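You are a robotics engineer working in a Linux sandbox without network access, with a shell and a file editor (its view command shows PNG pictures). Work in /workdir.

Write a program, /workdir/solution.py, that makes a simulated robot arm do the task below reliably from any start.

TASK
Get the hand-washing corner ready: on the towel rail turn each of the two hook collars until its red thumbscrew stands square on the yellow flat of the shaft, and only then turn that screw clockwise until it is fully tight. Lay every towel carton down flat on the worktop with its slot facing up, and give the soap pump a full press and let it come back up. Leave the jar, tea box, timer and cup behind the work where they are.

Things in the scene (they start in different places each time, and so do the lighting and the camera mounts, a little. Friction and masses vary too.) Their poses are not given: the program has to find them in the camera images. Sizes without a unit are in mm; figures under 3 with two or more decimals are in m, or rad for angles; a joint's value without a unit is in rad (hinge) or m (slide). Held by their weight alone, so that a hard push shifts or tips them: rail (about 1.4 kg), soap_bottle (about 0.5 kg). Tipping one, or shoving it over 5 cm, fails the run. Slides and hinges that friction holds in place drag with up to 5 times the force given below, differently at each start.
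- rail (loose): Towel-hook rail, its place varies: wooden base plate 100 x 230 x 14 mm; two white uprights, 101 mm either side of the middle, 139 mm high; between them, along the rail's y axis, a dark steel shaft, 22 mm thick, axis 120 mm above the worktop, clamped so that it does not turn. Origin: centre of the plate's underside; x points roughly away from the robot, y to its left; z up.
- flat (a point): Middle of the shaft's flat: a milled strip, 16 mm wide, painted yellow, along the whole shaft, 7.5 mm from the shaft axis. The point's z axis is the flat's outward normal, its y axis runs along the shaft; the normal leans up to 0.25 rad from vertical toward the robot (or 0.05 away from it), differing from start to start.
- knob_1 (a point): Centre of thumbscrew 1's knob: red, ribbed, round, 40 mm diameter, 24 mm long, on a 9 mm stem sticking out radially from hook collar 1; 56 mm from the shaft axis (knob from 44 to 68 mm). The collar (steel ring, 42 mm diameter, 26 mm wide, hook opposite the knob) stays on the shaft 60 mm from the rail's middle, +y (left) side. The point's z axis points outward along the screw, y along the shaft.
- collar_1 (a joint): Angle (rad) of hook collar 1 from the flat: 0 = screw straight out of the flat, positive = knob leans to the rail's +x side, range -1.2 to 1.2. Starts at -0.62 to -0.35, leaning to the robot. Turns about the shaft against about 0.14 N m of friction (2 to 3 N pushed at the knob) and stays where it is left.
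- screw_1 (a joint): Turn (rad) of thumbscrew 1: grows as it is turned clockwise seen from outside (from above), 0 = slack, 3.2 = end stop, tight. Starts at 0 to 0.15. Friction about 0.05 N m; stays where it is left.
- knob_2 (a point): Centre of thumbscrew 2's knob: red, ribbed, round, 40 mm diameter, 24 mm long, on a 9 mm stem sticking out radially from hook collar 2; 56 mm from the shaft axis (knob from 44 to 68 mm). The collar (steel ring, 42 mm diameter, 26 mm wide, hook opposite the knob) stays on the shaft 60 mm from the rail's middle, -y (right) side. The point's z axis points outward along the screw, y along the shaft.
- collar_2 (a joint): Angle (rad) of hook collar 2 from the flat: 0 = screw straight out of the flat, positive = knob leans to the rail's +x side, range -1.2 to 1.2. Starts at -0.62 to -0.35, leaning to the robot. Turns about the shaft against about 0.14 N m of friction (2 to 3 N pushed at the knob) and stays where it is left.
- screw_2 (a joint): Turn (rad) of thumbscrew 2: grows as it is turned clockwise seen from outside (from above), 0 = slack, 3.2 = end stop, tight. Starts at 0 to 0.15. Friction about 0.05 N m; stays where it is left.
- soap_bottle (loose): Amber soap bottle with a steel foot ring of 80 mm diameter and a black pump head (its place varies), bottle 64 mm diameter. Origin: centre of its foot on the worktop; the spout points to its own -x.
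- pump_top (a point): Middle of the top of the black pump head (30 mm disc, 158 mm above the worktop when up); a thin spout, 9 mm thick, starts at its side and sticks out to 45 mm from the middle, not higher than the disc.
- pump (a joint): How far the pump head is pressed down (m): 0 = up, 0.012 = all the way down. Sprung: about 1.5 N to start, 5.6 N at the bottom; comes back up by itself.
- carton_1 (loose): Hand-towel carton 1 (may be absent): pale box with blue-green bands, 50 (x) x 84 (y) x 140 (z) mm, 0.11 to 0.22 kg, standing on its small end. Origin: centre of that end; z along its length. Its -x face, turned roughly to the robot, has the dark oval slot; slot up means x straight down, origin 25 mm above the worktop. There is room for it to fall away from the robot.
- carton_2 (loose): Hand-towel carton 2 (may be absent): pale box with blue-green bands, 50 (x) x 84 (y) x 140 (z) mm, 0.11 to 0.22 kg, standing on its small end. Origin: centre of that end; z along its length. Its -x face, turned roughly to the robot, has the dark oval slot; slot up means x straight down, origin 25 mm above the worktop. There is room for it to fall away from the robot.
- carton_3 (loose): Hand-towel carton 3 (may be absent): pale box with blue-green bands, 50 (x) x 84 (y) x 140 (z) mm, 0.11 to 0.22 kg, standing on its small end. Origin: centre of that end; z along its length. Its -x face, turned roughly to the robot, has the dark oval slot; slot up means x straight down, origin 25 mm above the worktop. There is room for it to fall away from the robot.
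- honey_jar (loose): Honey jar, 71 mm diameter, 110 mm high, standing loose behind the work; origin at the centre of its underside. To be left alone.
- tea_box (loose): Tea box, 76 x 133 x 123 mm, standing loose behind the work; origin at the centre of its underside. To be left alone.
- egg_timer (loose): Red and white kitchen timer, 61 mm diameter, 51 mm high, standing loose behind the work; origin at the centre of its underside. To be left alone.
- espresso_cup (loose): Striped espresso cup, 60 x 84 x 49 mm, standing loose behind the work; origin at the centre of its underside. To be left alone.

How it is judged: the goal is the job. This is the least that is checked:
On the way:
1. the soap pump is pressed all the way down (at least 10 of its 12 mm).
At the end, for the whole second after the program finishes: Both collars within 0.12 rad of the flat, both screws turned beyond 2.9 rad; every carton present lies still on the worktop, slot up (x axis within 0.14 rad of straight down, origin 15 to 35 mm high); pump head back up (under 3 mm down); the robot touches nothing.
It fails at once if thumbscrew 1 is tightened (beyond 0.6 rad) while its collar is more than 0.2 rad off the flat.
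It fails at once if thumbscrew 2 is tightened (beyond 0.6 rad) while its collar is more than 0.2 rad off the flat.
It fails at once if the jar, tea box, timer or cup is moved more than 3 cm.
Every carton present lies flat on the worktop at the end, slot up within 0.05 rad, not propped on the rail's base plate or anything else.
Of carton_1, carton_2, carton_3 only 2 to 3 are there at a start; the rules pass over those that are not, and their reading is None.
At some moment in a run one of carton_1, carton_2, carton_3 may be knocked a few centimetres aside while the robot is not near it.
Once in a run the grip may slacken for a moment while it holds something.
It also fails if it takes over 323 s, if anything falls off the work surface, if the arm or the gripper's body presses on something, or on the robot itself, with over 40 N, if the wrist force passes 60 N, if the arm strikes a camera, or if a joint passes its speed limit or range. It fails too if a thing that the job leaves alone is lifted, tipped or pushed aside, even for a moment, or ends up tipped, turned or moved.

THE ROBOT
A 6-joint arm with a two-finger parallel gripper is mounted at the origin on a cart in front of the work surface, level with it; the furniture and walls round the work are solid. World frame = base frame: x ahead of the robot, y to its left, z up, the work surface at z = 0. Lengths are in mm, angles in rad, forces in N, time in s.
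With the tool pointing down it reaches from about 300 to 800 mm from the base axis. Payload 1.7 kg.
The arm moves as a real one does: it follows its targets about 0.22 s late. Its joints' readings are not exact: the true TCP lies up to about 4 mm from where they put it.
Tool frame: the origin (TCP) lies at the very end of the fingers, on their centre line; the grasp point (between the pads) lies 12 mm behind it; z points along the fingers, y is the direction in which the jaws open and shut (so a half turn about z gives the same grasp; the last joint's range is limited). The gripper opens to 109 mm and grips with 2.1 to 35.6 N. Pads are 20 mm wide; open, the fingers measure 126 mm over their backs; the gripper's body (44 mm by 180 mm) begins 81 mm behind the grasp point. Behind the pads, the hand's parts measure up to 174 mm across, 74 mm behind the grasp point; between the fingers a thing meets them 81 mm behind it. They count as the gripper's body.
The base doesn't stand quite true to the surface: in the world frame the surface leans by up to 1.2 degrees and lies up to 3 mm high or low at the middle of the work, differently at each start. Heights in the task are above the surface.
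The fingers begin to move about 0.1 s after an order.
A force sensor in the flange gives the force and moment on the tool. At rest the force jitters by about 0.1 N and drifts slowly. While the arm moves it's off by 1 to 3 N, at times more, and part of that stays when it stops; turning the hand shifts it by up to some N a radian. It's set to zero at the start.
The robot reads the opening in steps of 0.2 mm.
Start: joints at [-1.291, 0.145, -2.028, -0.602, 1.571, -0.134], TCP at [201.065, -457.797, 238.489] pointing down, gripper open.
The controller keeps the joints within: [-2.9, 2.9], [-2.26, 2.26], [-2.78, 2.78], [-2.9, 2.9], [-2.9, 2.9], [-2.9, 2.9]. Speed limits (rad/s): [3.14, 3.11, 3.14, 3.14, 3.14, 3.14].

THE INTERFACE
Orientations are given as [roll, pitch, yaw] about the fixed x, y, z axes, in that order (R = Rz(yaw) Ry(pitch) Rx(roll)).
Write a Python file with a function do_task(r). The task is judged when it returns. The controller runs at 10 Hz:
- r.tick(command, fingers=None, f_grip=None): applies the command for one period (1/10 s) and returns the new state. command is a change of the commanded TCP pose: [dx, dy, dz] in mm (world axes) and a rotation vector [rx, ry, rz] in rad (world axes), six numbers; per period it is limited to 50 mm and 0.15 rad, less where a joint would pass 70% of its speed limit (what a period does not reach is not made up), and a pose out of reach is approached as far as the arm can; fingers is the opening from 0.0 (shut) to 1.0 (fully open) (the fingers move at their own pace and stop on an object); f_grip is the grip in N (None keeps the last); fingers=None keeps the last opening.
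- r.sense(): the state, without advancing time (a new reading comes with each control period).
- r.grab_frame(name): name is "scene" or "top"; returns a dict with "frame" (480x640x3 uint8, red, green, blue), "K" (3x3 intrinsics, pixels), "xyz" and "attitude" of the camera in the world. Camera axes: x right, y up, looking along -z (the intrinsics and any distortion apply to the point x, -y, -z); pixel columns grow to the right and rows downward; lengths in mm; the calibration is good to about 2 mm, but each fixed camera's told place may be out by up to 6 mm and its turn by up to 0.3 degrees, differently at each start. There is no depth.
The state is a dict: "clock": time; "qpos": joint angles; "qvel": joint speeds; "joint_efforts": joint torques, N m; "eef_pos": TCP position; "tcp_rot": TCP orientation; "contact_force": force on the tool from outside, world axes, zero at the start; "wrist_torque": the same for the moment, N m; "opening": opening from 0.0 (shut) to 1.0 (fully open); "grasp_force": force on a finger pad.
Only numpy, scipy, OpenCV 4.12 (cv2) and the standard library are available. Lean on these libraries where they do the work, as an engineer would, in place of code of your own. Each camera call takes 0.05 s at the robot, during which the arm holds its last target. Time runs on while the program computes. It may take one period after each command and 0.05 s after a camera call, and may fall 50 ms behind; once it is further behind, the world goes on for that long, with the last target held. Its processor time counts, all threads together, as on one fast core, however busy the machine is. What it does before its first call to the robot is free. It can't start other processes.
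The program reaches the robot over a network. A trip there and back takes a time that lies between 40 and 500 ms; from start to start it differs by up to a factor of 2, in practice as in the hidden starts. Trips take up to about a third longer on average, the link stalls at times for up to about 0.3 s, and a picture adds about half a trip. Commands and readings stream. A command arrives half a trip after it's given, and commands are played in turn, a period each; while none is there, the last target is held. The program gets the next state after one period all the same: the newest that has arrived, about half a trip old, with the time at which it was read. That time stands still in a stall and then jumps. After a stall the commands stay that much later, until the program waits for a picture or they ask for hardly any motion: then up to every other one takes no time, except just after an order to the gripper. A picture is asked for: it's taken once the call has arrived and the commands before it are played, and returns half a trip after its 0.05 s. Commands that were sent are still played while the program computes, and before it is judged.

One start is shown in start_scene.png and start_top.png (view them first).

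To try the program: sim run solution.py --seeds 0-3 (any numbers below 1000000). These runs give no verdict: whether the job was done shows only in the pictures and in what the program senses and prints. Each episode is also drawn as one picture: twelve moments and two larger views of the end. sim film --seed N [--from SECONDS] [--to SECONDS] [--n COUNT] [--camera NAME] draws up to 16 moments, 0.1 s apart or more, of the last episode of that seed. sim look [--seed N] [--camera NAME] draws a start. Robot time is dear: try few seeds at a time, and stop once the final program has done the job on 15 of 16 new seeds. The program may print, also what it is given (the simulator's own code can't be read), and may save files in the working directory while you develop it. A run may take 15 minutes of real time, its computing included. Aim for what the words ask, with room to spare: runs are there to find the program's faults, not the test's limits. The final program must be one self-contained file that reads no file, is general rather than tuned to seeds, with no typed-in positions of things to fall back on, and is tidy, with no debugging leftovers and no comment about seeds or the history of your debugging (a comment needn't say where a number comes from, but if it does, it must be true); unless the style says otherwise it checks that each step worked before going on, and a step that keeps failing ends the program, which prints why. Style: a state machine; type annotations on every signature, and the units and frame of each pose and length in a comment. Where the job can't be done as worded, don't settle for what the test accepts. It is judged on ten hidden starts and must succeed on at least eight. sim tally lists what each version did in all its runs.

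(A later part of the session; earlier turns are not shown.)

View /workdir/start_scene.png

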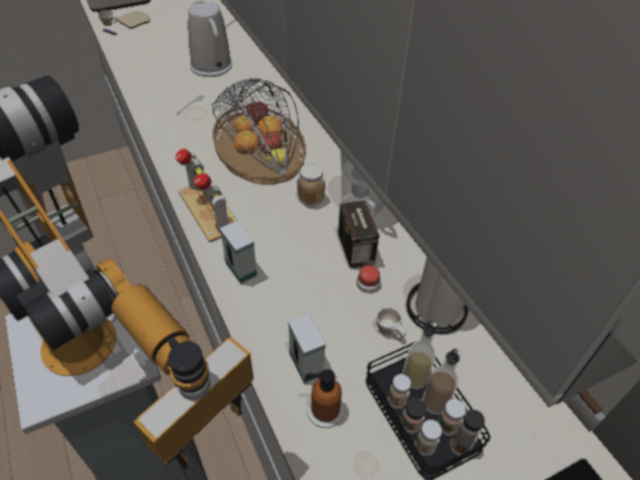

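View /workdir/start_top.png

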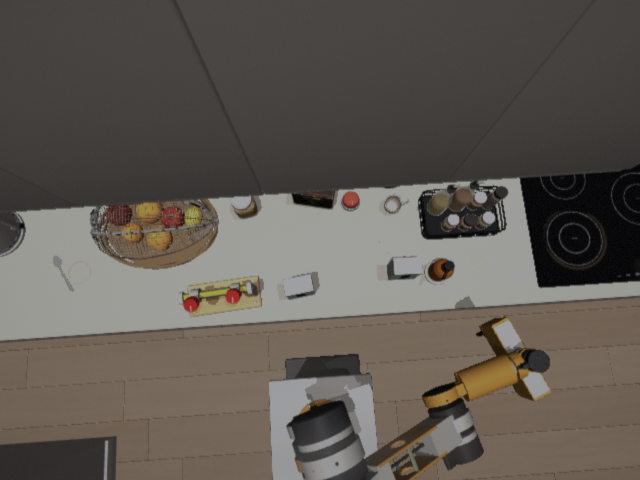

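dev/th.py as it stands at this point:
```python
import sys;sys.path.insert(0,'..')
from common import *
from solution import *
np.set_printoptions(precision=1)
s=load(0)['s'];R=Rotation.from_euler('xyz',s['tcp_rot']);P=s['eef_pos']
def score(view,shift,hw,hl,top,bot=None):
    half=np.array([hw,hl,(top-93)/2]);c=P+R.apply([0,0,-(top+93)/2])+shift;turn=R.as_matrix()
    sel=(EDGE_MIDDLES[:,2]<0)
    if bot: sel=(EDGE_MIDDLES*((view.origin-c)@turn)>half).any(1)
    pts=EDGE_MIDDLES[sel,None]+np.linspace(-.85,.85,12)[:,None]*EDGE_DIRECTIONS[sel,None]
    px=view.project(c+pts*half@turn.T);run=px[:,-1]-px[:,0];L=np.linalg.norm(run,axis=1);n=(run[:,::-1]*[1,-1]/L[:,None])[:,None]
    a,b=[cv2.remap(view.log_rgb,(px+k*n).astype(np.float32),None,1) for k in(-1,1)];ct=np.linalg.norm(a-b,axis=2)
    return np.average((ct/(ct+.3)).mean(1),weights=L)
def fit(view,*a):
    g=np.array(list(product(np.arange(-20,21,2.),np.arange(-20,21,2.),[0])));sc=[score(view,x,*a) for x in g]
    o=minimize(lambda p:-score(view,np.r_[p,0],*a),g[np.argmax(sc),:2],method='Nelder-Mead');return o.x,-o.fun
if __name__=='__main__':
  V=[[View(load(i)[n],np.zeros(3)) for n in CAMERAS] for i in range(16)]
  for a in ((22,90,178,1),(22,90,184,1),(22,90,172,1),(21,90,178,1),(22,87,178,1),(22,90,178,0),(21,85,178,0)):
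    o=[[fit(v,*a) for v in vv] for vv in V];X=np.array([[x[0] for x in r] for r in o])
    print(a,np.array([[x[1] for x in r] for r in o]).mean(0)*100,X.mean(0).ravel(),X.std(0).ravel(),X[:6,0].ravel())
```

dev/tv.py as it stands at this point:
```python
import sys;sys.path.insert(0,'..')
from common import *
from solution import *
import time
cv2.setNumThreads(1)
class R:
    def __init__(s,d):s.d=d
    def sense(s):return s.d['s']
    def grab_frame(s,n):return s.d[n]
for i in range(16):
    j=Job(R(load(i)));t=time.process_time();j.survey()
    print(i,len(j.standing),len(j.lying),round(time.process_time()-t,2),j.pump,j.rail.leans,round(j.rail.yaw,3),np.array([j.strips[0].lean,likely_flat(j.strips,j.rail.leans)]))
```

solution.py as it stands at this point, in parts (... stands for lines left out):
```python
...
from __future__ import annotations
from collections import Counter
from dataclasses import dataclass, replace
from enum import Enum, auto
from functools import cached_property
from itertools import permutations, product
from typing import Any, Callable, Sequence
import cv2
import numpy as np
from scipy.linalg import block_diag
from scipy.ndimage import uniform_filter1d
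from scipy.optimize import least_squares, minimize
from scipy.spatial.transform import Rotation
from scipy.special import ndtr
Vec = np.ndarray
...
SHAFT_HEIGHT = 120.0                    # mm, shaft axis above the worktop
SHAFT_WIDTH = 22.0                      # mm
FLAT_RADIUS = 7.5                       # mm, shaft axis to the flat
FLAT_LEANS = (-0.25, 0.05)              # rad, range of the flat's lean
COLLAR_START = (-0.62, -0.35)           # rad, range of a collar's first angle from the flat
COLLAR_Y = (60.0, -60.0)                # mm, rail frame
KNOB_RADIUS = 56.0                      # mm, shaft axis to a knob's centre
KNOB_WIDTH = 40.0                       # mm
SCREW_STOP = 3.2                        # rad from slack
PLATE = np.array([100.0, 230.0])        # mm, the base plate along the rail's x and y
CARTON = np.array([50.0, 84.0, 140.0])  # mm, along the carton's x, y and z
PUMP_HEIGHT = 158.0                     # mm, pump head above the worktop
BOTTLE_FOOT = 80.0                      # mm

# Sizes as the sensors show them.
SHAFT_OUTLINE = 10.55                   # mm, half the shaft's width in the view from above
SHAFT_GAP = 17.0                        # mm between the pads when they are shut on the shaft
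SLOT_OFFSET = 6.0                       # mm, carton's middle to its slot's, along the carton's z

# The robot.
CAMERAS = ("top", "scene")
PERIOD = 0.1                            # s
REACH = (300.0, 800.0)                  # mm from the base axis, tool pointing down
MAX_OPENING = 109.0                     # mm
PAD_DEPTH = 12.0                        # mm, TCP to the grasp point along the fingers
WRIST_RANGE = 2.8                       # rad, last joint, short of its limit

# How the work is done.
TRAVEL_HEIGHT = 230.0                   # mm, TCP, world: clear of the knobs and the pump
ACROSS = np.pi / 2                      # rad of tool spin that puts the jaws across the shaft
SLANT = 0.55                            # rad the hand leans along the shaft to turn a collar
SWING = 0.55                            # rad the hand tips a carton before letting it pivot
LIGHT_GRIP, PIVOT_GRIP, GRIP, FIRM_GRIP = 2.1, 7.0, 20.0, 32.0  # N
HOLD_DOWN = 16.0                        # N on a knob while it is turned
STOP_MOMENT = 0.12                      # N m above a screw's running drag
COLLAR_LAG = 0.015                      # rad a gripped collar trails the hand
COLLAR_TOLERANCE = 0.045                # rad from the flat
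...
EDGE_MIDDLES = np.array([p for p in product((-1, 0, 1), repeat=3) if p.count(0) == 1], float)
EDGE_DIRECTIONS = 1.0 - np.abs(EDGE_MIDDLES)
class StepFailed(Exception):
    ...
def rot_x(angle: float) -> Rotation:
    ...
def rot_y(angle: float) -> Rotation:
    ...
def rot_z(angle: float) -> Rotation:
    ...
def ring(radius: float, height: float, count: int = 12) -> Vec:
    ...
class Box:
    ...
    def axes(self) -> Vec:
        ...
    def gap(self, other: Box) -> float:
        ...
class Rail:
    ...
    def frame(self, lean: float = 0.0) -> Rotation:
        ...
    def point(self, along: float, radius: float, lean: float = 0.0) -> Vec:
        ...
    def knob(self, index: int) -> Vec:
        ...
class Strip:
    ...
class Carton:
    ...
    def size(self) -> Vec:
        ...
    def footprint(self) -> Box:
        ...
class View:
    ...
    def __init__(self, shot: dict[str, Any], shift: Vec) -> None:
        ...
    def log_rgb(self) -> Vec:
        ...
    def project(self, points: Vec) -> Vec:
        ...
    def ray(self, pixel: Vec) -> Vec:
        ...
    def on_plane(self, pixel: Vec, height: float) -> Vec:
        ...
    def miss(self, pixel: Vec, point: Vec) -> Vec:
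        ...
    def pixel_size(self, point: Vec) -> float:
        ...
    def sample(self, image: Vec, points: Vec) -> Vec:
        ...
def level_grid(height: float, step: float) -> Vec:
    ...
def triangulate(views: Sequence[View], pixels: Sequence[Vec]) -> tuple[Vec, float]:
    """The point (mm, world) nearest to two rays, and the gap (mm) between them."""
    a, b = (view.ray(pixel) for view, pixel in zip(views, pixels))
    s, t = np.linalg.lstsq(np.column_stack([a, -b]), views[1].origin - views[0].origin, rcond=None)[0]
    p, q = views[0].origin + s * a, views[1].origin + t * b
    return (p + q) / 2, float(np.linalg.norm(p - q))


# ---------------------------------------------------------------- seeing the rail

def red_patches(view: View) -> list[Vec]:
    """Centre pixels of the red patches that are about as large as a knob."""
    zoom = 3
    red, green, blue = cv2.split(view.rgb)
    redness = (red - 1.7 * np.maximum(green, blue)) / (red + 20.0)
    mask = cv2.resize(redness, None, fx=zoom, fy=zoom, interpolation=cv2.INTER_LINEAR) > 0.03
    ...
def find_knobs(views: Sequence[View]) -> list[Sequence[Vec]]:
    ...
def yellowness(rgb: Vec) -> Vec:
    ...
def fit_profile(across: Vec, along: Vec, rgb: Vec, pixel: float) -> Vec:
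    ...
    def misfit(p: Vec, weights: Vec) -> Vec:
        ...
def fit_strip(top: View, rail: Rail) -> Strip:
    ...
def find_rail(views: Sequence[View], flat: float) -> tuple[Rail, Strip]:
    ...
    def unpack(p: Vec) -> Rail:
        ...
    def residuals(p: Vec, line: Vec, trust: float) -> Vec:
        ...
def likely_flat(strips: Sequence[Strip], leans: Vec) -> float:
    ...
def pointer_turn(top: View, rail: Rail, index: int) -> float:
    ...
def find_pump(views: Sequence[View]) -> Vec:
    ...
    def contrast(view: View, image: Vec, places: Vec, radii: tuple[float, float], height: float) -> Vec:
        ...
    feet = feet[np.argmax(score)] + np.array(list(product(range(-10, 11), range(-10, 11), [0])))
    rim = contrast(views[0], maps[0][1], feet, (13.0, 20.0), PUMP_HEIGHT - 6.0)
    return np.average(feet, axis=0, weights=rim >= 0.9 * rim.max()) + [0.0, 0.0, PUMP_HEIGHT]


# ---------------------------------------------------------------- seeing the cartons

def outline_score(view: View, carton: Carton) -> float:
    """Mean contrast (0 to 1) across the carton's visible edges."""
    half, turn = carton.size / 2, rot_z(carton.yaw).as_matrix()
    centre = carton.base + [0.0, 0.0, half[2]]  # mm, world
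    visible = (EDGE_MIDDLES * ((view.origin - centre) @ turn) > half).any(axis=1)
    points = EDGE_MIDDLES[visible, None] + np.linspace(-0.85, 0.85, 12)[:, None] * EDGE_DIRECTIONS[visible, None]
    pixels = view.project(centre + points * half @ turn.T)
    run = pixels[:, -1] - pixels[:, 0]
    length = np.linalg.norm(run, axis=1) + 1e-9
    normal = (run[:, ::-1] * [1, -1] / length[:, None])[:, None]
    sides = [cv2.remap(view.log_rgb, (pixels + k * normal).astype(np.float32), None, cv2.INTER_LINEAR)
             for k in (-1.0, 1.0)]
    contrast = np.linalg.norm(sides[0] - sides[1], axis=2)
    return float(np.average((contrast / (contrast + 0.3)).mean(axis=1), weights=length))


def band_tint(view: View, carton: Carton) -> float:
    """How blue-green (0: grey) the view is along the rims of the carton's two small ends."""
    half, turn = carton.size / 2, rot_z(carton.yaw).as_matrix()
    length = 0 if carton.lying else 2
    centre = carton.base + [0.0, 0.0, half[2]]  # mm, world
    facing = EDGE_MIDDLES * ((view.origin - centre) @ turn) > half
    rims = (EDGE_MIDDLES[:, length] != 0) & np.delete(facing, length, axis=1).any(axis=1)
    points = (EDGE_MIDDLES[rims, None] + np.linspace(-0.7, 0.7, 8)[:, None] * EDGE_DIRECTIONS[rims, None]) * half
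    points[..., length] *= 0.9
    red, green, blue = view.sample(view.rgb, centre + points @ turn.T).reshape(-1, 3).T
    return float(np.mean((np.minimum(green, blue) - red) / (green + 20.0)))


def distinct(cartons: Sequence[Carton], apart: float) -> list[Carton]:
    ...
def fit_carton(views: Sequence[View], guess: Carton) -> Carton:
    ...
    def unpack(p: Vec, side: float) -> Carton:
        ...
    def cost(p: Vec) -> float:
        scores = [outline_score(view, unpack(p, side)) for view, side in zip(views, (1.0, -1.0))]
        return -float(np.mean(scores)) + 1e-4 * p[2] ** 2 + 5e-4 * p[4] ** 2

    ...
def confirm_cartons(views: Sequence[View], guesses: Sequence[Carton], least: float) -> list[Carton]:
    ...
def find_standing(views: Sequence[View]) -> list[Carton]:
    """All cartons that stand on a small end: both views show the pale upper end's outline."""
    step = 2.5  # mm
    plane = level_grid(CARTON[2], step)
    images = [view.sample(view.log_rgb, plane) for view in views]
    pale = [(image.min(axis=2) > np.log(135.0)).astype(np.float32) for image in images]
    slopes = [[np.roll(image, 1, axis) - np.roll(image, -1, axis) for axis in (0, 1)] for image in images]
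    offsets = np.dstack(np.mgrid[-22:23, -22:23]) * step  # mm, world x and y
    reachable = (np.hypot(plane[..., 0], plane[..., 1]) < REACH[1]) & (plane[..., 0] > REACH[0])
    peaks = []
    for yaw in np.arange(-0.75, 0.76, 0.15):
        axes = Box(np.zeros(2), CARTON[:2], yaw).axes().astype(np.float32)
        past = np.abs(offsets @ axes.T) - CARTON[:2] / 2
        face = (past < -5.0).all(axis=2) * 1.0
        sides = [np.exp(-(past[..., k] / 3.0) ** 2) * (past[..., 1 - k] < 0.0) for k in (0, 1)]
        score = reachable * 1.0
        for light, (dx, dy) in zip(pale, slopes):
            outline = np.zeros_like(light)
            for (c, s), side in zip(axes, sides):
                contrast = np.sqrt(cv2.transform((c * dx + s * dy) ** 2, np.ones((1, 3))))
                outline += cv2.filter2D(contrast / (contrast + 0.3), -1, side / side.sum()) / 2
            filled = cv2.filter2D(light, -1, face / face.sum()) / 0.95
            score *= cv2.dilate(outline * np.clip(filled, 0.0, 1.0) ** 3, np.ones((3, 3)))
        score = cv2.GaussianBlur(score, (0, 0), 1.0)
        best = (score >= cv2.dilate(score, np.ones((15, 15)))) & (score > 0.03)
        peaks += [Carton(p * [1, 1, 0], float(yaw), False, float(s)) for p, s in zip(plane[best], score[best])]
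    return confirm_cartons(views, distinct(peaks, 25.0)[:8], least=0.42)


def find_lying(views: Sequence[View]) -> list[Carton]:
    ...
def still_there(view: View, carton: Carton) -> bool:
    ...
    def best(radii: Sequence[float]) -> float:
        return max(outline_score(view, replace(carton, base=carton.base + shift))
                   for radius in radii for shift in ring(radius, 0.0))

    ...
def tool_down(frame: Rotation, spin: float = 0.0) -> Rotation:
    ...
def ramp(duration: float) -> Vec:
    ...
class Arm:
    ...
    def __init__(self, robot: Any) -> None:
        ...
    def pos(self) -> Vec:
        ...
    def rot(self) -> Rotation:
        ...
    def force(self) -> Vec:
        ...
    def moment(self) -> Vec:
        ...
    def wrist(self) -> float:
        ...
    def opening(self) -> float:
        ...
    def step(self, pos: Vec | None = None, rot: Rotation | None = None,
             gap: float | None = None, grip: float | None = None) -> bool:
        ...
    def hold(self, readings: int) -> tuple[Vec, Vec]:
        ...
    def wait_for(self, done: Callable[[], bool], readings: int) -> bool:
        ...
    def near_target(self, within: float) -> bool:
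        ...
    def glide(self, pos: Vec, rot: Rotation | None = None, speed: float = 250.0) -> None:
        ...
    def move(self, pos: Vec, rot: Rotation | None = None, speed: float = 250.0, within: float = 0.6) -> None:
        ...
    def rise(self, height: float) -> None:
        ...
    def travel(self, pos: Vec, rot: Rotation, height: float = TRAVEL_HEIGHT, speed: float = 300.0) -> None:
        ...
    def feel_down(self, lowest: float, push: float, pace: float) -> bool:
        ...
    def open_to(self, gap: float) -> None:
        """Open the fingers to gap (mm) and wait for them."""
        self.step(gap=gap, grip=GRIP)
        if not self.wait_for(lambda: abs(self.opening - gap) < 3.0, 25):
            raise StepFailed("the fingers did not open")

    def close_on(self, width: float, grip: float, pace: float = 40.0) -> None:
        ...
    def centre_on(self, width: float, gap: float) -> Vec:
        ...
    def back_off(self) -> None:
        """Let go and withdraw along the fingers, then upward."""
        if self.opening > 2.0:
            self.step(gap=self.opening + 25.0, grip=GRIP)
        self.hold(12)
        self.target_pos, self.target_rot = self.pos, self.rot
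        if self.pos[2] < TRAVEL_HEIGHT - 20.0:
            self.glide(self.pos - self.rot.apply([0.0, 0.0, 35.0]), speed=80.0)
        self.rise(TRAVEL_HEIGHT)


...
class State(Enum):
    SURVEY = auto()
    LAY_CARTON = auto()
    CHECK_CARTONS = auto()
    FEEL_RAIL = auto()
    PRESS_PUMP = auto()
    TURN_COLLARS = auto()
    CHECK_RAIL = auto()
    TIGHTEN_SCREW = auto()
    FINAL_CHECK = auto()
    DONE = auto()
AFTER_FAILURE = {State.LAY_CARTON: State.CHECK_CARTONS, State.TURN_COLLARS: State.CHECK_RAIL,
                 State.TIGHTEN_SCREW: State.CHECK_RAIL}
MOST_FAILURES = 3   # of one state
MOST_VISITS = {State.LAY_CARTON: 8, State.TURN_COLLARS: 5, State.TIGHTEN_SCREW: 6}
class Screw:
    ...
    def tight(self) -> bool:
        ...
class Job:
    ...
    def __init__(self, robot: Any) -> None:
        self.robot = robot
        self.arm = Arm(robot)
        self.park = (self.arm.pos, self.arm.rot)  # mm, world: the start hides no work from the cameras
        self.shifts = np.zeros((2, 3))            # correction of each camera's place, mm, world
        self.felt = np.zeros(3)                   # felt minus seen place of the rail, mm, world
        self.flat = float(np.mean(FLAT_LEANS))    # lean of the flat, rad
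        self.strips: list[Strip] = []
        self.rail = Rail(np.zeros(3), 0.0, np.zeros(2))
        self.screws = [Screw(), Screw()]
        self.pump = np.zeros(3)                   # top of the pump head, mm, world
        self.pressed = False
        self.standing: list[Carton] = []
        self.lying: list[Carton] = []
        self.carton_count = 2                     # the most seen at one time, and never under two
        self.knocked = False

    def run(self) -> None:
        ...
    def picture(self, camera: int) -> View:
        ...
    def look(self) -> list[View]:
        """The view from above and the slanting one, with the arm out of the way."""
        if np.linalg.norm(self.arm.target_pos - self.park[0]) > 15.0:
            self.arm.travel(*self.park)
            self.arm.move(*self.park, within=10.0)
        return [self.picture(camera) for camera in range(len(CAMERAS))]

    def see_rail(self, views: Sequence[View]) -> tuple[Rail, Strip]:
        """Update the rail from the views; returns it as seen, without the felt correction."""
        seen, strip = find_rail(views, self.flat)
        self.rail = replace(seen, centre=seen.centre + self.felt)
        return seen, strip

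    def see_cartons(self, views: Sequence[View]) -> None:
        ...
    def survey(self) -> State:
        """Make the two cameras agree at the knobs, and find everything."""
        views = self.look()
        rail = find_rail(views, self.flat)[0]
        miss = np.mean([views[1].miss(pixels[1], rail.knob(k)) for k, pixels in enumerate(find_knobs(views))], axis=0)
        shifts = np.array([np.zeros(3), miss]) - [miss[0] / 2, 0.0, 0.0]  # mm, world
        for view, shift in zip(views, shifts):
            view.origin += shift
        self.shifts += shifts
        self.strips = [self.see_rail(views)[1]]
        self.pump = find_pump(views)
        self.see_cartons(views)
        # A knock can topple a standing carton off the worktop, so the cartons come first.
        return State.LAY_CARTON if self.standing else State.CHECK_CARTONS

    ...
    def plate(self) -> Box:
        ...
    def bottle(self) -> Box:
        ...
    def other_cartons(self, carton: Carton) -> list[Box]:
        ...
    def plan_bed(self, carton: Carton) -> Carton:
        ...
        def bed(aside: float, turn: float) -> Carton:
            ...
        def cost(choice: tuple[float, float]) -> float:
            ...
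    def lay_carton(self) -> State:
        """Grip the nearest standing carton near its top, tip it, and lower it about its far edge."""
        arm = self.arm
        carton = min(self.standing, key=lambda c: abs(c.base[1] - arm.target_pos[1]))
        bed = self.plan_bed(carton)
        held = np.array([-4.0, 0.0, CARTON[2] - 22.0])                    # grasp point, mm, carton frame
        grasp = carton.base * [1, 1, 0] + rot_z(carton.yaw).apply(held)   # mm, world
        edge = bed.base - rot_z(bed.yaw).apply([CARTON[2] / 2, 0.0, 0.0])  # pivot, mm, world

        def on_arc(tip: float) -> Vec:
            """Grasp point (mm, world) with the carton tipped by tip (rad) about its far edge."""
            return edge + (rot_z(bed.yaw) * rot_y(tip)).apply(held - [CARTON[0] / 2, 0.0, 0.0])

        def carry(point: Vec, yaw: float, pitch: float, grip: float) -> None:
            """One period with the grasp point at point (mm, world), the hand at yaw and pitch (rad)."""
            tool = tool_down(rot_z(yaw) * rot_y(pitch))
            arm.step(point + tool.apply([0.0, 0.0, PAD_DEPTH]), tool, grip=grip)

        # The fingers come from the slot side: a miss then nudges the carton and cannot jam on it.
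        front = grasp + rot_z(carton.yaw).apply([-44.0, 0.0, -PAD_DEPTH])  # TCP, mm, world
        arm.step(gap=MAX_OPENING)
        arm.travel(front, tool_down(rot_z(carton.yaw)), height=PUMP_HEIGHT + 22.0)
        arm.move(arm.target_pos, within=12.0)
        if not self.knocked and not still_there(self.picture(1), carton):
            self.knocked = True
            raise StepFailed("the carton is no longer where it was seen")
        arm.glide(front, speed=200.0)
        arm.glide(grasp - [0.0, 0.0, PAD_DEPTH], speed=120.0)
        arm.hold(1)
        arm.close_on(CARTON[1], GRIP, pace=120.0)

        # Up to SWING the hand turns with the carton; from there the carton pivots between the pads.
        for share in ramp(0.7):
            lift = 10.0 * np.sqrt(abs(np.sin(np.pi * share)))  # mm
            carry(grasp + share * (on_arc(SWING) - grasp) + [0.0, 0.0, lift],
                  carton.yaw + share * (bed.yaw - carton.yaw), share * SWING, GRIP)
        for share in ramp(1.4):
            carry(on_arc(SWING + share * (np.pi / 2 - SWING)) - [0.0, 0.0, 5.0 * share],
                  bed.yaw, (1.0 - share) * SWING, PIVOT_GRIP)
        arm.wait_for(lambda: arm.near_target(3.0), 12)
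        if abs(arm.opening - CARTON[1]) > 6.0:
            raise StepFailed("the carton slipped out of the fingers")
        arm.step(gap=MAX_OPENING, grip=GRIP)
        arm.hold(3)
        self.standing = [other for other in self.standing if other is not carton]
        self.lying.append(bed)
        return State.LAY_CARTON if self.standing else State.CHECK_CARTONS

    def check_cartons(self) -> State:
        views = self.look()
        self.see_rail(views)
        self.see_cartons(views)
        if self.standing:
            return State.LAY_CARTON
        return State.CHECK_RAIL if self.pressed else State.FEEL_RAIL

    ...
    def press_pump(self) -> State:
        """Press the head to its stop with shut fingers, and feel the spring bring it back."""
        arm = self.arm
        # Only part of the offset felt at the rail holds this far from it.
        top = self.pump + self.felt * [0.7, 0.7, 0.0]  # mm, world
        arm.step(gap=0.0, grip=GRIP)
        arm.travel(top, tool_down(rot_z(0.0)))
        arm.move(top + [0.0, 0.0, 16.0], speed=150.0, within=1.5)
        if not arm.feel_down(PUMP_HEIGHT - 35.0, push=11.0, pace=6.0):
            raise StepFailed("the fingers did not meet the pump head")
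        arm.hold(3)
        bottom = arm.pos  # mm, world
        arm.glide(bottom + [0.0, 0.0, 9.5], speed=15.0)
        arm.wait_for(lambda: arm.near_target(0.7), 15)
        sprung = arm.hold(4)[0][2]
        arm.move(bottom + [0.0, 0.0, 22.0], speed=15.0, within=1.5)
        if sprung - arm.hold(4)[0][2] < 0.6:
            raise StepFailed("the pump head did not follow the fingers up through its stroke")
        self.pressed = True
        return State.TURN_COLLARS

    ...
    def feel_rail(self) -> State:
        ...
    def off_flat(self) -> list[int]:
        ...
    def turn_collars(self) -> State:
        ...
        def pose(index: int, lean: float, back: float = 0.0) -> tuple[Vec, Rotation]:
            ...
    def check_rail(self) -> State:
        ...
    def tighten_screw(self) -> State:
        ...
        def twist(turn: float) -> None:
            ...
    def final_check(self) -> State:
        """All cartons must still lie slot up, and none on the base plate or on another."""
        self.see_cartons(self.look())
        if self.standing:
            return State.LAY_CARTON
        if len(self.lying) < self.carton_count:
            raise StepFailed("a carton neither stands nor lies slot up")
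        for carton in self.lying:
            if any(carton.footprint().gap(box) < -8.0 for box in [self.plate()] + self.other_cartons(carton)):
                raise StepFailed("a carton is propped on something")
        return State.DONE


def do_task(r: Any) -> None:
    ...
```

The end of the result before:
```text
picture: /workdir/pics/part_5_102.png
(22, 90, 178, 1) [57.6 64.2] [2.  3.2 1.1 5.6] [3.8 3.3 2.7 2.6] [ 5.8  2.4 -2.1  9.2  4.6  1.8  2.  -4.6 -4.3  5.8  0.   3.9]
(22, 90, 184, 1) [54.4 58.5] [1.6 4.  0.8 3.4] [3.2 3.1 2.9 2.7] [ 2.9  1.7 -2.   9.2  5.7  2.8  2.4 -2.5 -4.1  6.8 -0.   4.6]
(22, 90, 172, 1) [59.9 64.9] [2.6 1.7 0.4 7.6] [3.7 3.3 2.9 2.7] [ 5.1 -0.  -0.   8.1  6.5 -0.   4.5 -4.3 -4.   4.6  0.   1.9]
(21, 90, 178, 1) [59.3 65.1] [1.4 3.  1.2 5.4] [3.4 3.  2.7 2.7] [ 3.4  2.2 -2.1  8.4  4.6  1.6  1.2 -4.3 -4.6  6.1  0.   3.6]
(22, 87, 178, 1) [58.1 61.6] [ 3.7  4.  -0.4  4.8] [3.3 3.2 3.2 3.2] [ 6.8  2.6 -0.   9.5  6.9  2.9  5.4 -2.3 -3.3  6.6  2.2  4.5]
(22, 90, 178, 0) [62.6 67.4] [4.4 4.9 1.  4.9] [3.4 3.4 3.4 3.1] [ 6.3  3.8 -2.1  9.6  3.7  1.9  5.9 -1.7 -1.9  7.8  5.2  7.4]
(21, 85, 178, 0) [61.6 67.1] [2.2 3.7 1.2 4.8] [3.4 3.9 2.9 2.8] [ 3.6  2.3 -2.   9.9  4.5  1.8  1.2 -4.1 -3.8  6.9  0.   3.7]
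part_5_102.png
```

```bash
cd /workdir/dev; cat > th2.py <<'E'
from th import *
V=[[View(load(i)[n],np.zeros(3)) for n in CAMERAS] for i in range(0,16,2)]
for a in ((21,90,172,1),(21,90,168,1),(20,90,172,1),(20,90,168,1),(21,91,165,1),(21,88,170,1)):
    o=[[fit(v,*a) for v in vv] for vv in V];X=np.array([[x[0] for x in r] for r in o])
    print(a,np.array([[x[1] for x in r] for r in o]).mean(0)*100,X.mean(0).ravel(),X.std(0).ravel())
for k,felt in ((280034,(-.9,6)),(248747,(4.4,.7)),(301030,(-.4,-7.9)),(268840,None),(288959,(-.7,-3.8)),(262208,(10.3,.5))):
    T,S=pickle.load(open(f'/workdir/data/r{k}.pkl','rb'))
    sh=[x for x in S if x[1]==0][1][3]
    print(k,'needed',None if felt is None else sh[:2]+felt,[-fit(View(S[c][2],np.zeros(3)),21,90,170,1)[0] for c in (0,1)])
E
OMP_NUM_THREADS=1 python3 th2.py
```

View /workdir/pics/part_5_102.png

```text
(21, 90, 172, 1) [60.1 64.1] [2.5 1.8 0.8 7.9] [3.  3.2 3.1 3. ]
(21, 90, 168, 1) [59.8 61.2] [2.5 1.  0.7 9.2] [2.9 3.  3.  3.1]
(20, 90, 172, 1) [58.6 60.9] [1.6 1.5 1.  7.3] [3.2 2.8 3.1 3. ]
(20, 90, 168, 1) [57.4 56.9] [1.9 1.  1.2 8.6] [2.8 3.2 2.9 2.9]
(21, 91, 165, 1) [58.4 56.7] [ 2.2 -0.1  1.7 10.7] [2.8 3.1 3.3 2.9]
(21, 88, 170, 1) [59.6 60.8] [2.7 1.6 0.7 8.6] [2.7 3.2 3.3 3.3]
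280034 needed [3.7 6. ] [array([-1.2,  8.3]), array([-3.4, -7.5])]
248747 needed [2.8 0.7] [array([-4.2,  0. ]), array([-3.2, -9.7])]
301030 needed [-4.5 -7.9] [array([-8.2, -2.9]), array([ 1.9, -7.8])]
268840 needed None [array([ -4.3, -11.9]), array([-0.,  0.])]
288959 needed [-5.8 -3.8] [array([-8.5, -3.1]), array([  2.9, -10.2])]
262208 needed [10.6  0.5] [array([3.4, 1.6]), array([ 4.3, -4.1])]
```

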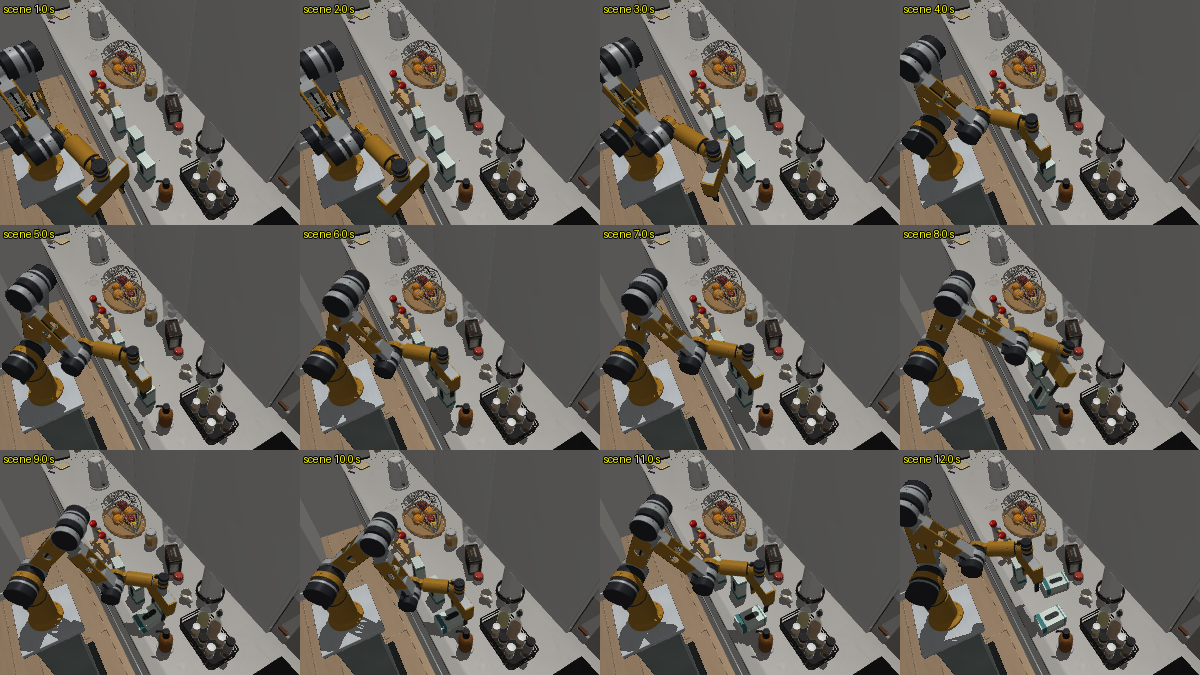

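```bash
cd /workdir; sim film --seed 102 --from 11 --to 11.8 --n 9 --camera top; python3 - <<'E'
s=open('solution.py').read()
def rep(x,y):
    global s
    assert s.count(x)==1,x
    s=s.replace(x,y)
i0=s.index("def outline_score");i1=s.index("def band_tint")
s=s[:i0]+s[i1:]
rep('''# ---------------------------------------------------------------- seeing the rail
''','''def outline_score(view: View, base: Vec, size: Vec, yaw: float) -> float:
    """Mean contrast (0 to 1) across the visible edges of an upright box.

    base is the middle of its underside (mm, world), size is in mm and yaw in rad about world z.
    """
    half, turn = size / 2, rot_z(yaw).as_matrix()
    centre = base + [0.0, 0.0, half[2]]
    visible = (EDGE_MIDDLES * ((view.origin - centre) @ turn) > half).any(axis=1)
    points = EDGE_MIDDLES[visible, None] + np.linspace(-0.85, 0.85, 12)[:, None] * EDGE_DIRECTIONS[visible, None]
    pixels = view.project(centre + points * half @ turn.T)
    run = pixels[:, -1] - pixels[:, 0]
    length = np.linalg.norm(run, axis=1) + 1e-9
    normal = (run[:, ::-1] * [1, -1] / length[:, None])[:, None]
    sides = [cv2.remap(view.log_rgb, (pixels + k * normal).astype(np.float32), None, cv2.INTER_LINEAR)
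             for k in (-1.0, 1.0)]
    contrast = np.linalg.norm(sides[0] - sides[1], axis=2)
    return float(np.average((contrast / (contrast + 0.3)).mean(axis=1), weights=length))


def hand_offset(view: View, tcp: Vec, tool: Rotation) -> Vec:
    """Level shift (mm, world) from where the downward hand is at tcp (mm, world) to where it is seen."""
    base, yaw = tcp + [0.0, 0.0, HAND_BEGINS], float(tool.as_euler("xyz")[2])

    def cost(shift: Vec) -> float:
        return -outline_score(view, base + np.append(shift, 0.0), HAND, yaw)

    start = min(np.array(list(product(np.arange(-18.0, 19.0, 2.0), repeat=2))), key=cost)
    options = {"initial_simplex": np.vstack([start, start + np.eye(2)]), "xatol": 0.2}
    fit = minimize(cost, start, method="Nelder-Mead", options=options)
    if -fit.fun < 0.35:
        raise StepFailed("the hand is not in view")
    return np.append(fit.x, 0.0)


# ---------------------------------------------------------------- seeing the rail
''')
rep('''        scores = [outline_score(view, unpack(p, side)) for view, side in zip(views, (1.0, -1.0))]
''','''        poses = unpack(p, 1.0), unpack(p, -1.0)
        scores = [outline_score(view, pose.base, pose.size, pose.yaw) for view, pose in zip(views, poses)]
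''')
rep("outline_score(view, replace(carton, base=carton.base + shift))","outline_score(view, carton.base + shift, carton.size, carton.yaw)")
rep('''along the carton's z

''','''along the carton's z
HAND = np.array([42.0, 180.0, 79.0])    # mm, the gripper's body along the tool's x, y and z

''')
rep("WRIST_RANGE =","HAND_BEGINS = 93.0                      # mm, TCP to the gripper's body\nWRIST_RANGE =")
i0=s.index('        """Make the two cameras agree');i1=s.index("        self.strips = [self")
s=s[:i0]+'''        """Make the camera above agree with the hand and the other one with it; find everything."""
        views = self.look()

        def correct(camera: int, shift: Vec) -> None:
            """Add shift (mm, world) to a camera's place."""
            self.shifts[camera] += shift
            views[camera].origin += shift

        correct(0, -hand_offset(views[0], self.arm.pos, self.arm.rot))
        rail = find_rail(views, self.flat)[0]
        misses = [views[1].miss(pixels[1], rail.knob(k)) for k, pixels in enumerate(find_knobs(views))]
        correct(1, np.mean(misses, axis=0))
'''+s[i1:]
rep("self.step(gap=gap, grip=GRIP)\n        if not","self.step(gap=gap)\n        if not")
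rep("self.step(gap=self.opening + 25.0, grip=GRIP)","self.step(gap=self.opening + 25.0)")
rep("arm.step(gap=MAX_OPENING, grip=GRIP)","arm.step(gap=MAX_OPENING)")
rep('''        held = np.array([-4.0, 0.0, CARTON[2] - 22.0])                    # grasp point, mm, carton frame
        grasp = carton.base * [1, 1, 0] + rot_z(carton.yaw).apply(held)   # mm, world
        edge = bed.base - rot_z(bed.yaw).apply([CARTON[2] / 2, 0.0, 0.0])  # pivot, mm, world
''','''        held = np.array([-2.0, 0.0, CARTON[2] - 22.0])  # grasp point, mm, carton frame
        grasp = self.for_arm(carton.base * [1, 1, 0]) + rot_z(carton.yaw).apply(held)  # mm, world
        edge = self.for_arm(bed.base) - rot_z(bed.yaw).apply([CARTON[2] / 2, 0.0, 0.0])  # pivot, mm, world
''')
rep("apply([-44.0, 0.0, -PAD_DEPTH])","apply([-46.0, 0.0, -PAD_DEPTH])")
rep('''        # Only part of the offset felt at the rail holds this far from it.
        top = self.pump + self.felt * [0.7, 0.7, 0.0]  # mm, world
''','''        top = self.for_arm(self.pump)  # mm, world
''')
rep('''    def see_rail(''','''    def for_arm(self, seen: Vec) -> Vec:
        """Where the arm will find a seen point (mm, world) between its start and the rail."""
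        share = (seen[1] - self.park[0][1]) / (self.rail.centre[1] - self.park[0][1])
        return seen + np.clip(share, 0.4, 1.0) * self.felt * [1.0, 1.0, 0.0]

    def see_rail(''')
rep('''        self.knocked = False
''','''        self.knocked = False                      # a carton was found moved, which happens only once
        self.fumbled = False                      # a carton was reached for but not laid
''')
rep('''        arm.glide(front, speed=200.0)
''','''        self.fumbled = True
        arm.glide(front, speed=200.0)
''')
rep('''        arm.hold(3)
        self.standing = [''','''        arm.hold(3)
        self.fumbled = False
        self.standing = [''')
rep('''    def check_cartons(self) -> State:
''','''    def check_cartons(self) -> State:
        """After a fumble, standing cartons wait until touching the rail has improved the aim."""
''')
rep('''        if self.standing:
            return State.LAY_CARTON
        return State.CHECK_RAIL if''','''        if self.standing and (self.pressed or not self.fumbled):
            return State.LAY_CARTON
        return State.CHECK_RAIL if''')
open('solution.py','w').write(s)
E
cat solution.py dev/wrap.py > dev/full.py; cd dev; sed -i 's/j.pump,/j.shifts.ravel().round(1),[c.base[2].round().item() for c in j.standing],j.pump.round(),/' tv.py; OMP_NUM_THREADS=1 python3 tv.py
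```

View /workdir/pics/part_6_102.png

```text
picture: /workdir/pics/part_6_102.png
0 3 0 2.6 [-4.7 -0.4  0.   0.4 -6.6 -8.3] [-3.0, -7.0, -9.0] [ 435. -440.  158.] [-0.525 -0.739] 0.297 [-0.094 -0.126]
1 3 0 2.75 [ 0.6 -7.3  0.  -6.1 -1.7 -3.3] [-2.0, -2.0, -3.0] [ 399. -412.  158.] [-0.653 -0.55 ] 0.368 [-0.074 -0.087]
2 3 0 2.81 [-6.6 -0.3  0.   1.  -4.3 -5.1] [-3.0, -2.0, -3.0] [ 436. -421.  158.] [-0.501 -0.65 ] -0.102 [-0.102 -0.097]
3 3 0 2.38 [-3.9  4.4  0.  -2.6  4.1  4.3] [-2.0, 1.0, 0.0] [ 399. -431.  158.] [-0.707 -0.698] 0.17 [-0.229 -0.217]
4 2 0 1.83 [ 4.4 -4.3  0.   7.5 -5.5 -4.5] [-4.0, -4.0] [ 431. -407.  158.] [-0.573 -0.47 ] -0.108 [-0.037 -0.037]
5 3 0 1.68 [ 0.6 -2.   0.   2.7 -2.6 -2.6] [-7.0, -10.0, -5.0] [ 455. -419.  158.] [-0.706 -0.718] 0.006 [-0.103 -0.127]
6 2 0 1.75 [-4.1  2.1  0.  -6.  -4.1 -6.1] [0.0, -3.0] [ 407. -452.  158.] [-0.421 -0.426] 0.06 [0.055 0.04 ]
7 3 0 1.75 [-4.6 -0.5  0.  -2.8 -2.8 -4.4] [-10.0, -4.0, -6.0] [ 421. -437.  158.] [-0.542 -0.772] -0.025 [-0.147 -0.162]
8 2 0 2.0 [-1.9  2.7  0.  -8.6  2.5  0.6] [-1.0, -1.0] [ 428. -414.  158.] [-0.5   -0.382] -0.097 [0.026 0.023]
9 3 0 2.27 [-8.5 -3.1  0.   2.3 -5.4 -5.6] [-1.0, -0.0, -0.0] [ 425. -428.  158.] [-0.409 -0.425] 0.273 [-0.039 -0.023]
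10 3 0 1.7 [-3.  -2.9  0.  -6.5 -6.4 -9.5] [-7.0, -3.0, -3.0] [ 454. -408.  158.] [-0.669 -0.52 ] -0.074 [-0.013 -0.054]
11 3 0 1.83 [6.4 3.3 0.  5.2 5.2 7.2] [2.0, 2.0, 2.0] [ 434. -431.  158.] [-0.557 -0.785] -0.134 [-0.178 -0.181]
12 3 0 1.83 [-1.7 -5.5  0.  -1.8  3.1  3.2] [2.0, -1.0, 0.0] [ 398. -411.  158.] [-0.586 -0.628] 0.141 [-0.003 -0.039]
13 3 0 2.28 [-4.8 -2.   0.  -1.2 -1.5 -2.1] [-1.0, -4.0, 0.0] [ 458. -438.  158.] [-0.568 -0.655] -0.012 [-0.185 -0.174]
14 3 0 2.14 [-3.  -5.   0.  -2.4 -2.4 -3.4] [-1.0, -0.0, 1.0] [ 429. -410.  158.] [-0.542 -0.488] 0.331 [-0.064 -0.058]
15 2 0 1.77 [-3.8 -2.6  0.  -8.5 -0.2 -2.8] [-6.0, -8.0] [ 450. -407.  158.] [-0.667 -0.531] -0.125 [-0.068 -0.086]
```

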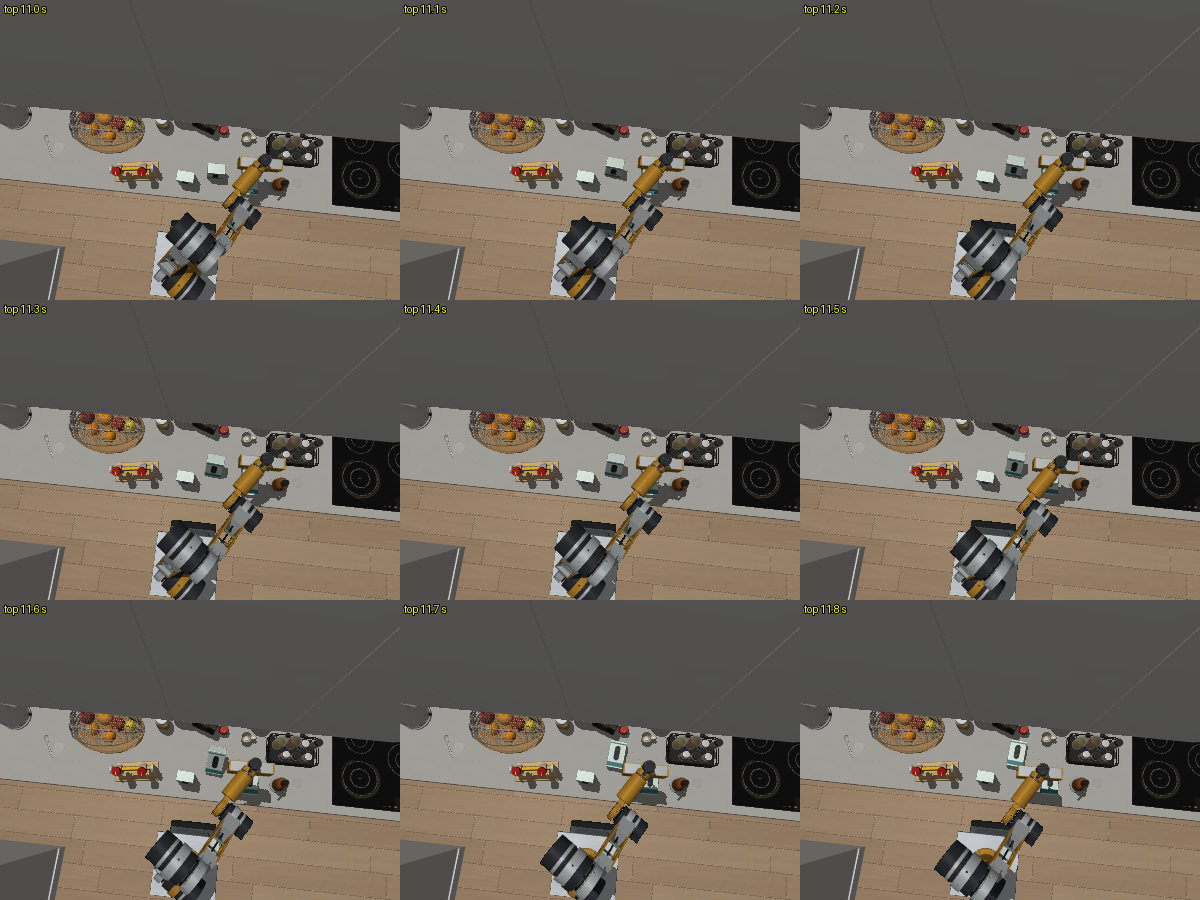

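```bash
cd /workdir; python3 - <<'E'
s=open('solution.py').read()
def rep(x,y):
    global s
    assert s.count(x)==1,x
    s=s.replace(x,y)
rep('''        arm.move(arm.target_pos, within=12.0)
''','')
rep('''        self.fumbled = True
''','''        if not arm.wait_for(lambda: arm.near_target(8.0), 10):
            arm.move(arm.target_pos, within=8.0)
        self.fumbled = True
''')
rep("for share in ramp(1.4):","for share in ramp(1.1):")
rep("for share in ramp(0.7):","for share in ramp(0.6):")
rep('''        arm.wait_for(lambda: arm.near_target(3.0), 12)
''','''        arm.hold(3)
''')
rep('''        arm.hold(3)
        self.fumbled = False''','''        arm.hold(2)
        self.fumbled = False''')
rep("np.arange(-0.75, 0.76, 0.15)","np.linspace(-0.8, 0.8, 9)")
open('solution.py','w').write(s)
E
cat solution.py dev/wrap.py > dev/full.py; cd dev; OMP_NUM_THREADS=1 python3 tv.py | cut -c1-12 | paste -s; cd ..; sim run dev/full.py --seeds 103-106 | sed 's/np.float64//g'
```

```text
0 3 0 2.93 [	1 3 0 3.06 [	2 3 0 2.27 [	3 3 0 1.72 [	4 2 0 1.77 [	5 3 0 1.62 [	6 2 0 1.59 [	7 3 0 1.65 [	8 2 0 1.65 [	9 3 0 1.78 [	10 3 0 1.72 	11 3 0 2.25 	12 3 0 2.36 	13 3 0 2.45 	14 3 0 2.75 	15 2 0 2.47 
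seed 103: ran (157.02 s, 3.31 s of it while the program computed)
  peaks (forces smoothed over 0.04 s; joint_speed as a share of its limit): {'wrist_N': 27.54, 'joint_speed': 0.53}
  printed:
    0 survey F 0.0 q3 0 rail [424.33 281.26 120.  ] 0.324 off [-0.5  -0.46] flat -0.100 felt [0. 0. 0.] [0.07, 0.07]0.0118[([418.0, -113.0, -1.0], (-0.13), 0.63, False), ([417.0, -273.0, -5.0], (-0.1), 0.6, False), ([462.0, 33.0, -2.0], (-0.12), 0.56, False)]
    8 lay_carton F 15.0 q3 -2.36 
    15 lay_carton F 19.0 q3 -2.59 
    22 lay_carton F 19.0 q3 -2.49 
    26 check_cartons F 4.0 q3 -2.26 [([495.0, 34.0, -6.0], (-0.04), 0.55, True), ([456.0, -310.0, -4.0], (0.0), 0.54, True), ([448.0, -110.0, -6.0], (-0.03), 0.52, True)]
    58 feel_rail F 16.0 q3 -2.34 rail [418.57 280.06 120.  ] 0.317 off [-0.57 -0.53] flat -0.015 felt [ 5.9   0.94 -5.14] [0.07, 0.07]
    75 press_pump F 17.0 q3 -2.03 
    103 turn_collars F 28.0 q3 -2.53 
    107 check_rail F 5.0 q3 -2.32 rail [419.39 280.75 120.  ] 0.327 off [-0.01 -0.04] flat -0.015 felt [ 5.9   0.94 -5.14] [0.07, 0.07]
    127 tighten_screw F 19.0 q3 -2.34 [(-0.02, True), (0.25, False)]
    131 check_rail F 3.0 q3 -2.34 rail [418.66 281.05 120.  ] 0.298 off [-0.01 -0.04] flat -0.015 felt [ 5.9   0.94 -5.14] [3.2, 0.07]
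    150 tighten_screw F 20.0 q3 -2.33 [(-0.02, True), (-0.06, True)]
    154 check_rail F 3.0 q3 -2.32 rail [421.19 282.73 120.  ] 0.296 off [-0.01 -0.01] flat -0.015 felt [ 5.9   0.94 -5.14] [3.23, 3.2]
    154 final_check F 0.0 q3 0 [([494.0, 34.0, -6.0], (-0.04), 0.55, True), ([456.0, -310.0, -5.0], (-0.01), 0.54, True), ([448.0, -110.0, -5.0], (-0.03), 0.52, True)]
    Done: 3 cartons lie slot up; pump pressed and released; collars [-0.01 -0.01] rad from the flat (lean -0.015); screws at [3.23, 3.2] rad, end stops felt: [True, True].
    id 268840
seed 104: ran (149.47 s, 2.49 s of it while the program computed)
  peaks (forces smoothed over 0.04 s; joint_speed as a share of its limit): {'wrist_N': 21.86, 'joint_speed': 0.53}
  printed:
    0 survey F 0.0 q3 0 rail [447.67 309.1  120.  ] -0.078 off [-0.43 -0.45] flat -0.100 felt [0. 0. 0.] [0.07, 0.07]-0.065[([427.0, -116.0, -1.0], (-0.06), 0.6, False), ([455.0, 32.0, -2.0], (0.0), 0.55, False)]
    8 lay_carton F 22.0 q3 -2.56 
    15 lay_carton F 18.0 q3 -2.52 
    20 check_cartons F 3.0 q3 -2.26 [([465.0, -112.0, -3.0], (0.02), 0.57, True), ([491.0, 36.0, -3.0], (-0.01), 0.53, True)]
    50 feel_rail F 15.0 q3 -2.34 rail [439.53 310.09 120.  ] -0.087 off [-0.46 -0.47] flat -0.067 felt [ 8.4  -1.03  2.12] [0.07, 0.07]
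    67 press_pump F 14.0 q3 -2.03 
    94 turn_collars F 22.0 q3 -2.26 
    98 check_rail F 3.0 q3 -2.33 rail [440.51 310.29 120.  ] -0.084 off [ 0.   -0.01] flat -0.067 felt [ 8.4  -1.03  2.12] [0.07, 0.07]
    118 tighten_screw F 17.0 q3 -2.36 [(0.27, True), (0.25, False)]
    123 check_rail F 3.0 q3 -2.35 rail [440.28 311.51 120.  ] -0.131 off [ 0.   -0.01] flat -0.067 felt [ 8.4  -1.03  2.12] [3.17, 0.07]
    142 tighten_screw F 20.0 q3 -2.34 [(0.27, True), (0.18, True)]
    146 check_rail F 3.0 q3 -2.34 rail [443.19 312.24 120.  ] -0.141 off [ 0.01 -0.01] flat -0.067 felt [ 8.4  -1.03  2.12] [3.19, 3.25]
    146 final_check F 0.0 q3 0 [([517.0, -130.0, -4.0], (0.02), 0.57, True), ([491.0, 36.0, -4.0], (-0.01), 0.53, True)]
    Done: 2 cartons lie slot up; pump pressed and released; collars [ 0.01 -0.01] rad from the flat (lean -0.067); screws at [3.19, 3.25] rad, end stops felt: [True, True].
    id 284141
seed 105: ran (154.57 s, 2.22 s of it while the program computed)
  peaks (forces smoothed over 0.04 s; joint_speed as a share of its limit): {'wrist_N': 29.41, 'joint_speed': 0.54}
  printed:
    0 survey F 0.0 q3 0 rail [436.64 319.42 120.  ] -0.022 off [-0.65 -0.67] flat -0.100 felt [0. 0. 0.] [0.07, 0.07]-0.124[([441.0, 42.0, -0.0], (-0.15), 0.6, False), ([449.0, -278.0, -3.0], (-0.04), 0.59, False)]
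    8 lay_carton F 16.0 q3 -2.25 
    16 lay_carton F 19.0 q3 -2.56 
    20 check_cartons F 14.0 q3 -2.28 [([487.0, -277.0, -4.0], (-0.05), 0.58, True), ([480.0, 40.0, -4.0], (-0.08), 0.55, True)]
    52 feel_rail F 19.0 q3 -2.35 rail [435.78 320.16 120.  ] -0.025 off [-0.58 -0.61] flat -0.184 felt [ 0.95 -1.59  1.62] [0.07, 0.07]
    68 press_pump F 18.0 q3 -2.03 
    97 turn_collars F 31.0 q3 -2.37 
    102 check_rail F 5.0 q3 -2.32 rail [437.05 320.28 120.  ] -0.025 off [-0.01 -0.01] flat -0.184 felt [ 0.95 -1.59  1.62] [0.07, 0.07]
    123 tighten_screw F 17.0 q3 -2.36 [(0.04, True), (0.25, False)]
    127 check_rail F 3.0 q3 -2.35 rail [437.8  321.11 120.  ] -0.044 off [-0.01 -0.  ] flat -0.184 felt [ 0.95 -1.59  1.62] [3.15, 0.07]
    147 tighten_screw F 20.0 q3 -2.39 [(0.04, True), (0.08, True)]
    151 check_rail F 3.0 q3 -2.4 rail [439.39 321.67 120.  ] -0.059 off [-0.01 -0.  ] flat -0.184 felt [ 0.95 -1.59  1.62] [3.18, 3.22]
    151 final_check F 0.0 q3 0 [([441.0, -254.0, -5.0], (-0.06), 0.56, True), ([481.0, 40.0, -5.0], (-0.07), 0.54, True)]
    Done: 2 cartons lie slot up; pump pressed and released; collars [-0.01 -0.  ] rad from the flat (lean -0.184); screws at [3.18, 3.22] rad, end stops felt: [True, True].
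    id 295727
seed 106: ran (149.67 s, 2.71 s of it while the program computed)
  peaks (forces smoothed over 0.04 s; joint_speed as a share of its limit): {'wrist_N': 26.95, 'joint_speed': 0.51}
  printed:
    0 survey F 0.0 q3 0 rail [412.22 288.21 120.  ] 0.211 off [-0.46 -0.44] flat -0.100 felt [0. 0. 0.] [0.07, 0.07]-0.181[([457.0, -273.0, -7.0], (0.15), 0.58, False), ([466.0, -130.0, -7.0], (0.06), 0.51, False)]
    8 lay_carton F 15.0 q3 -2.22 
    15 lay_carton F 17.0 q3 -2.42 
    19 check_cartons F 4.0 q3 -2.13 [([492.0, -130.0, -3.0], (-0.04), 0.45, True)]
    51 feel_rail F 18.0 q3 -2.36 rail [408.74 287.9  120.  ] 0.207 off [-0.41 -0.39] flat -0.159 felt [ 3.53  0.23 -0.33] [0.07, 0.07]
    68 press_pump F 14.0 q3 -2.03 
    93 turn_collars F 30.0 q3 -2.5 
    98 check_rail F 5.0 q3 -2.33 rail [409.8  288.63 120.  ] 0.204 off [0. 0.] flat -0.159 felt [ 3.53  0.23 -0.33] [0.07, 0.07]
    119 tighten_screw F 18.0 q3 -2.38 [(0.26, True), (0.25, False)]
    123 check_rail F 4.0 q3 -2.37 rail [408.99 288.58 120.  ] 0.156 off [-0.01  0.01] flat -0.159 felt [ 3.53  0.23 -0.33] [3.24, 0.07]
    142 tighten_screw F 19.0 q3 -2.42 [(0.26, True), (0.19, True)]
    146 check_rail F 4.0 q3 -2.41 rail [411.24 289.09 120.  ] 0.135 off [-0.01  0.  ] flat -0.159 felt [ 3.53  0.23 -0.33] [3.26, 3.23]
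    146 final_check F 0.0 q3 0 [([548.0, -244.0, -4.0], (0.04), 0.49, True), ([492.0, -130.0, -4.0], (-0.04), 0.47, True)]
    Done: 2 cartons lie slot up; pump pressed and released; collars [-0.01  0.  ] rad from the flat (lean -0.159); screws at [3.26, 3.23] rad, end stops felt: [True, True].
    id 244771
seed 103 drawn, picture: /workdir/pics/film_33_103.png
seed 104 drawn, picture: /workdir/pics/film_33_104.png
seed 105 drawn, picture: /workdir/pics/film_33_105.png
seed 106 drawn, picture: /workdir/pics/film_33_106.png
4 run
```

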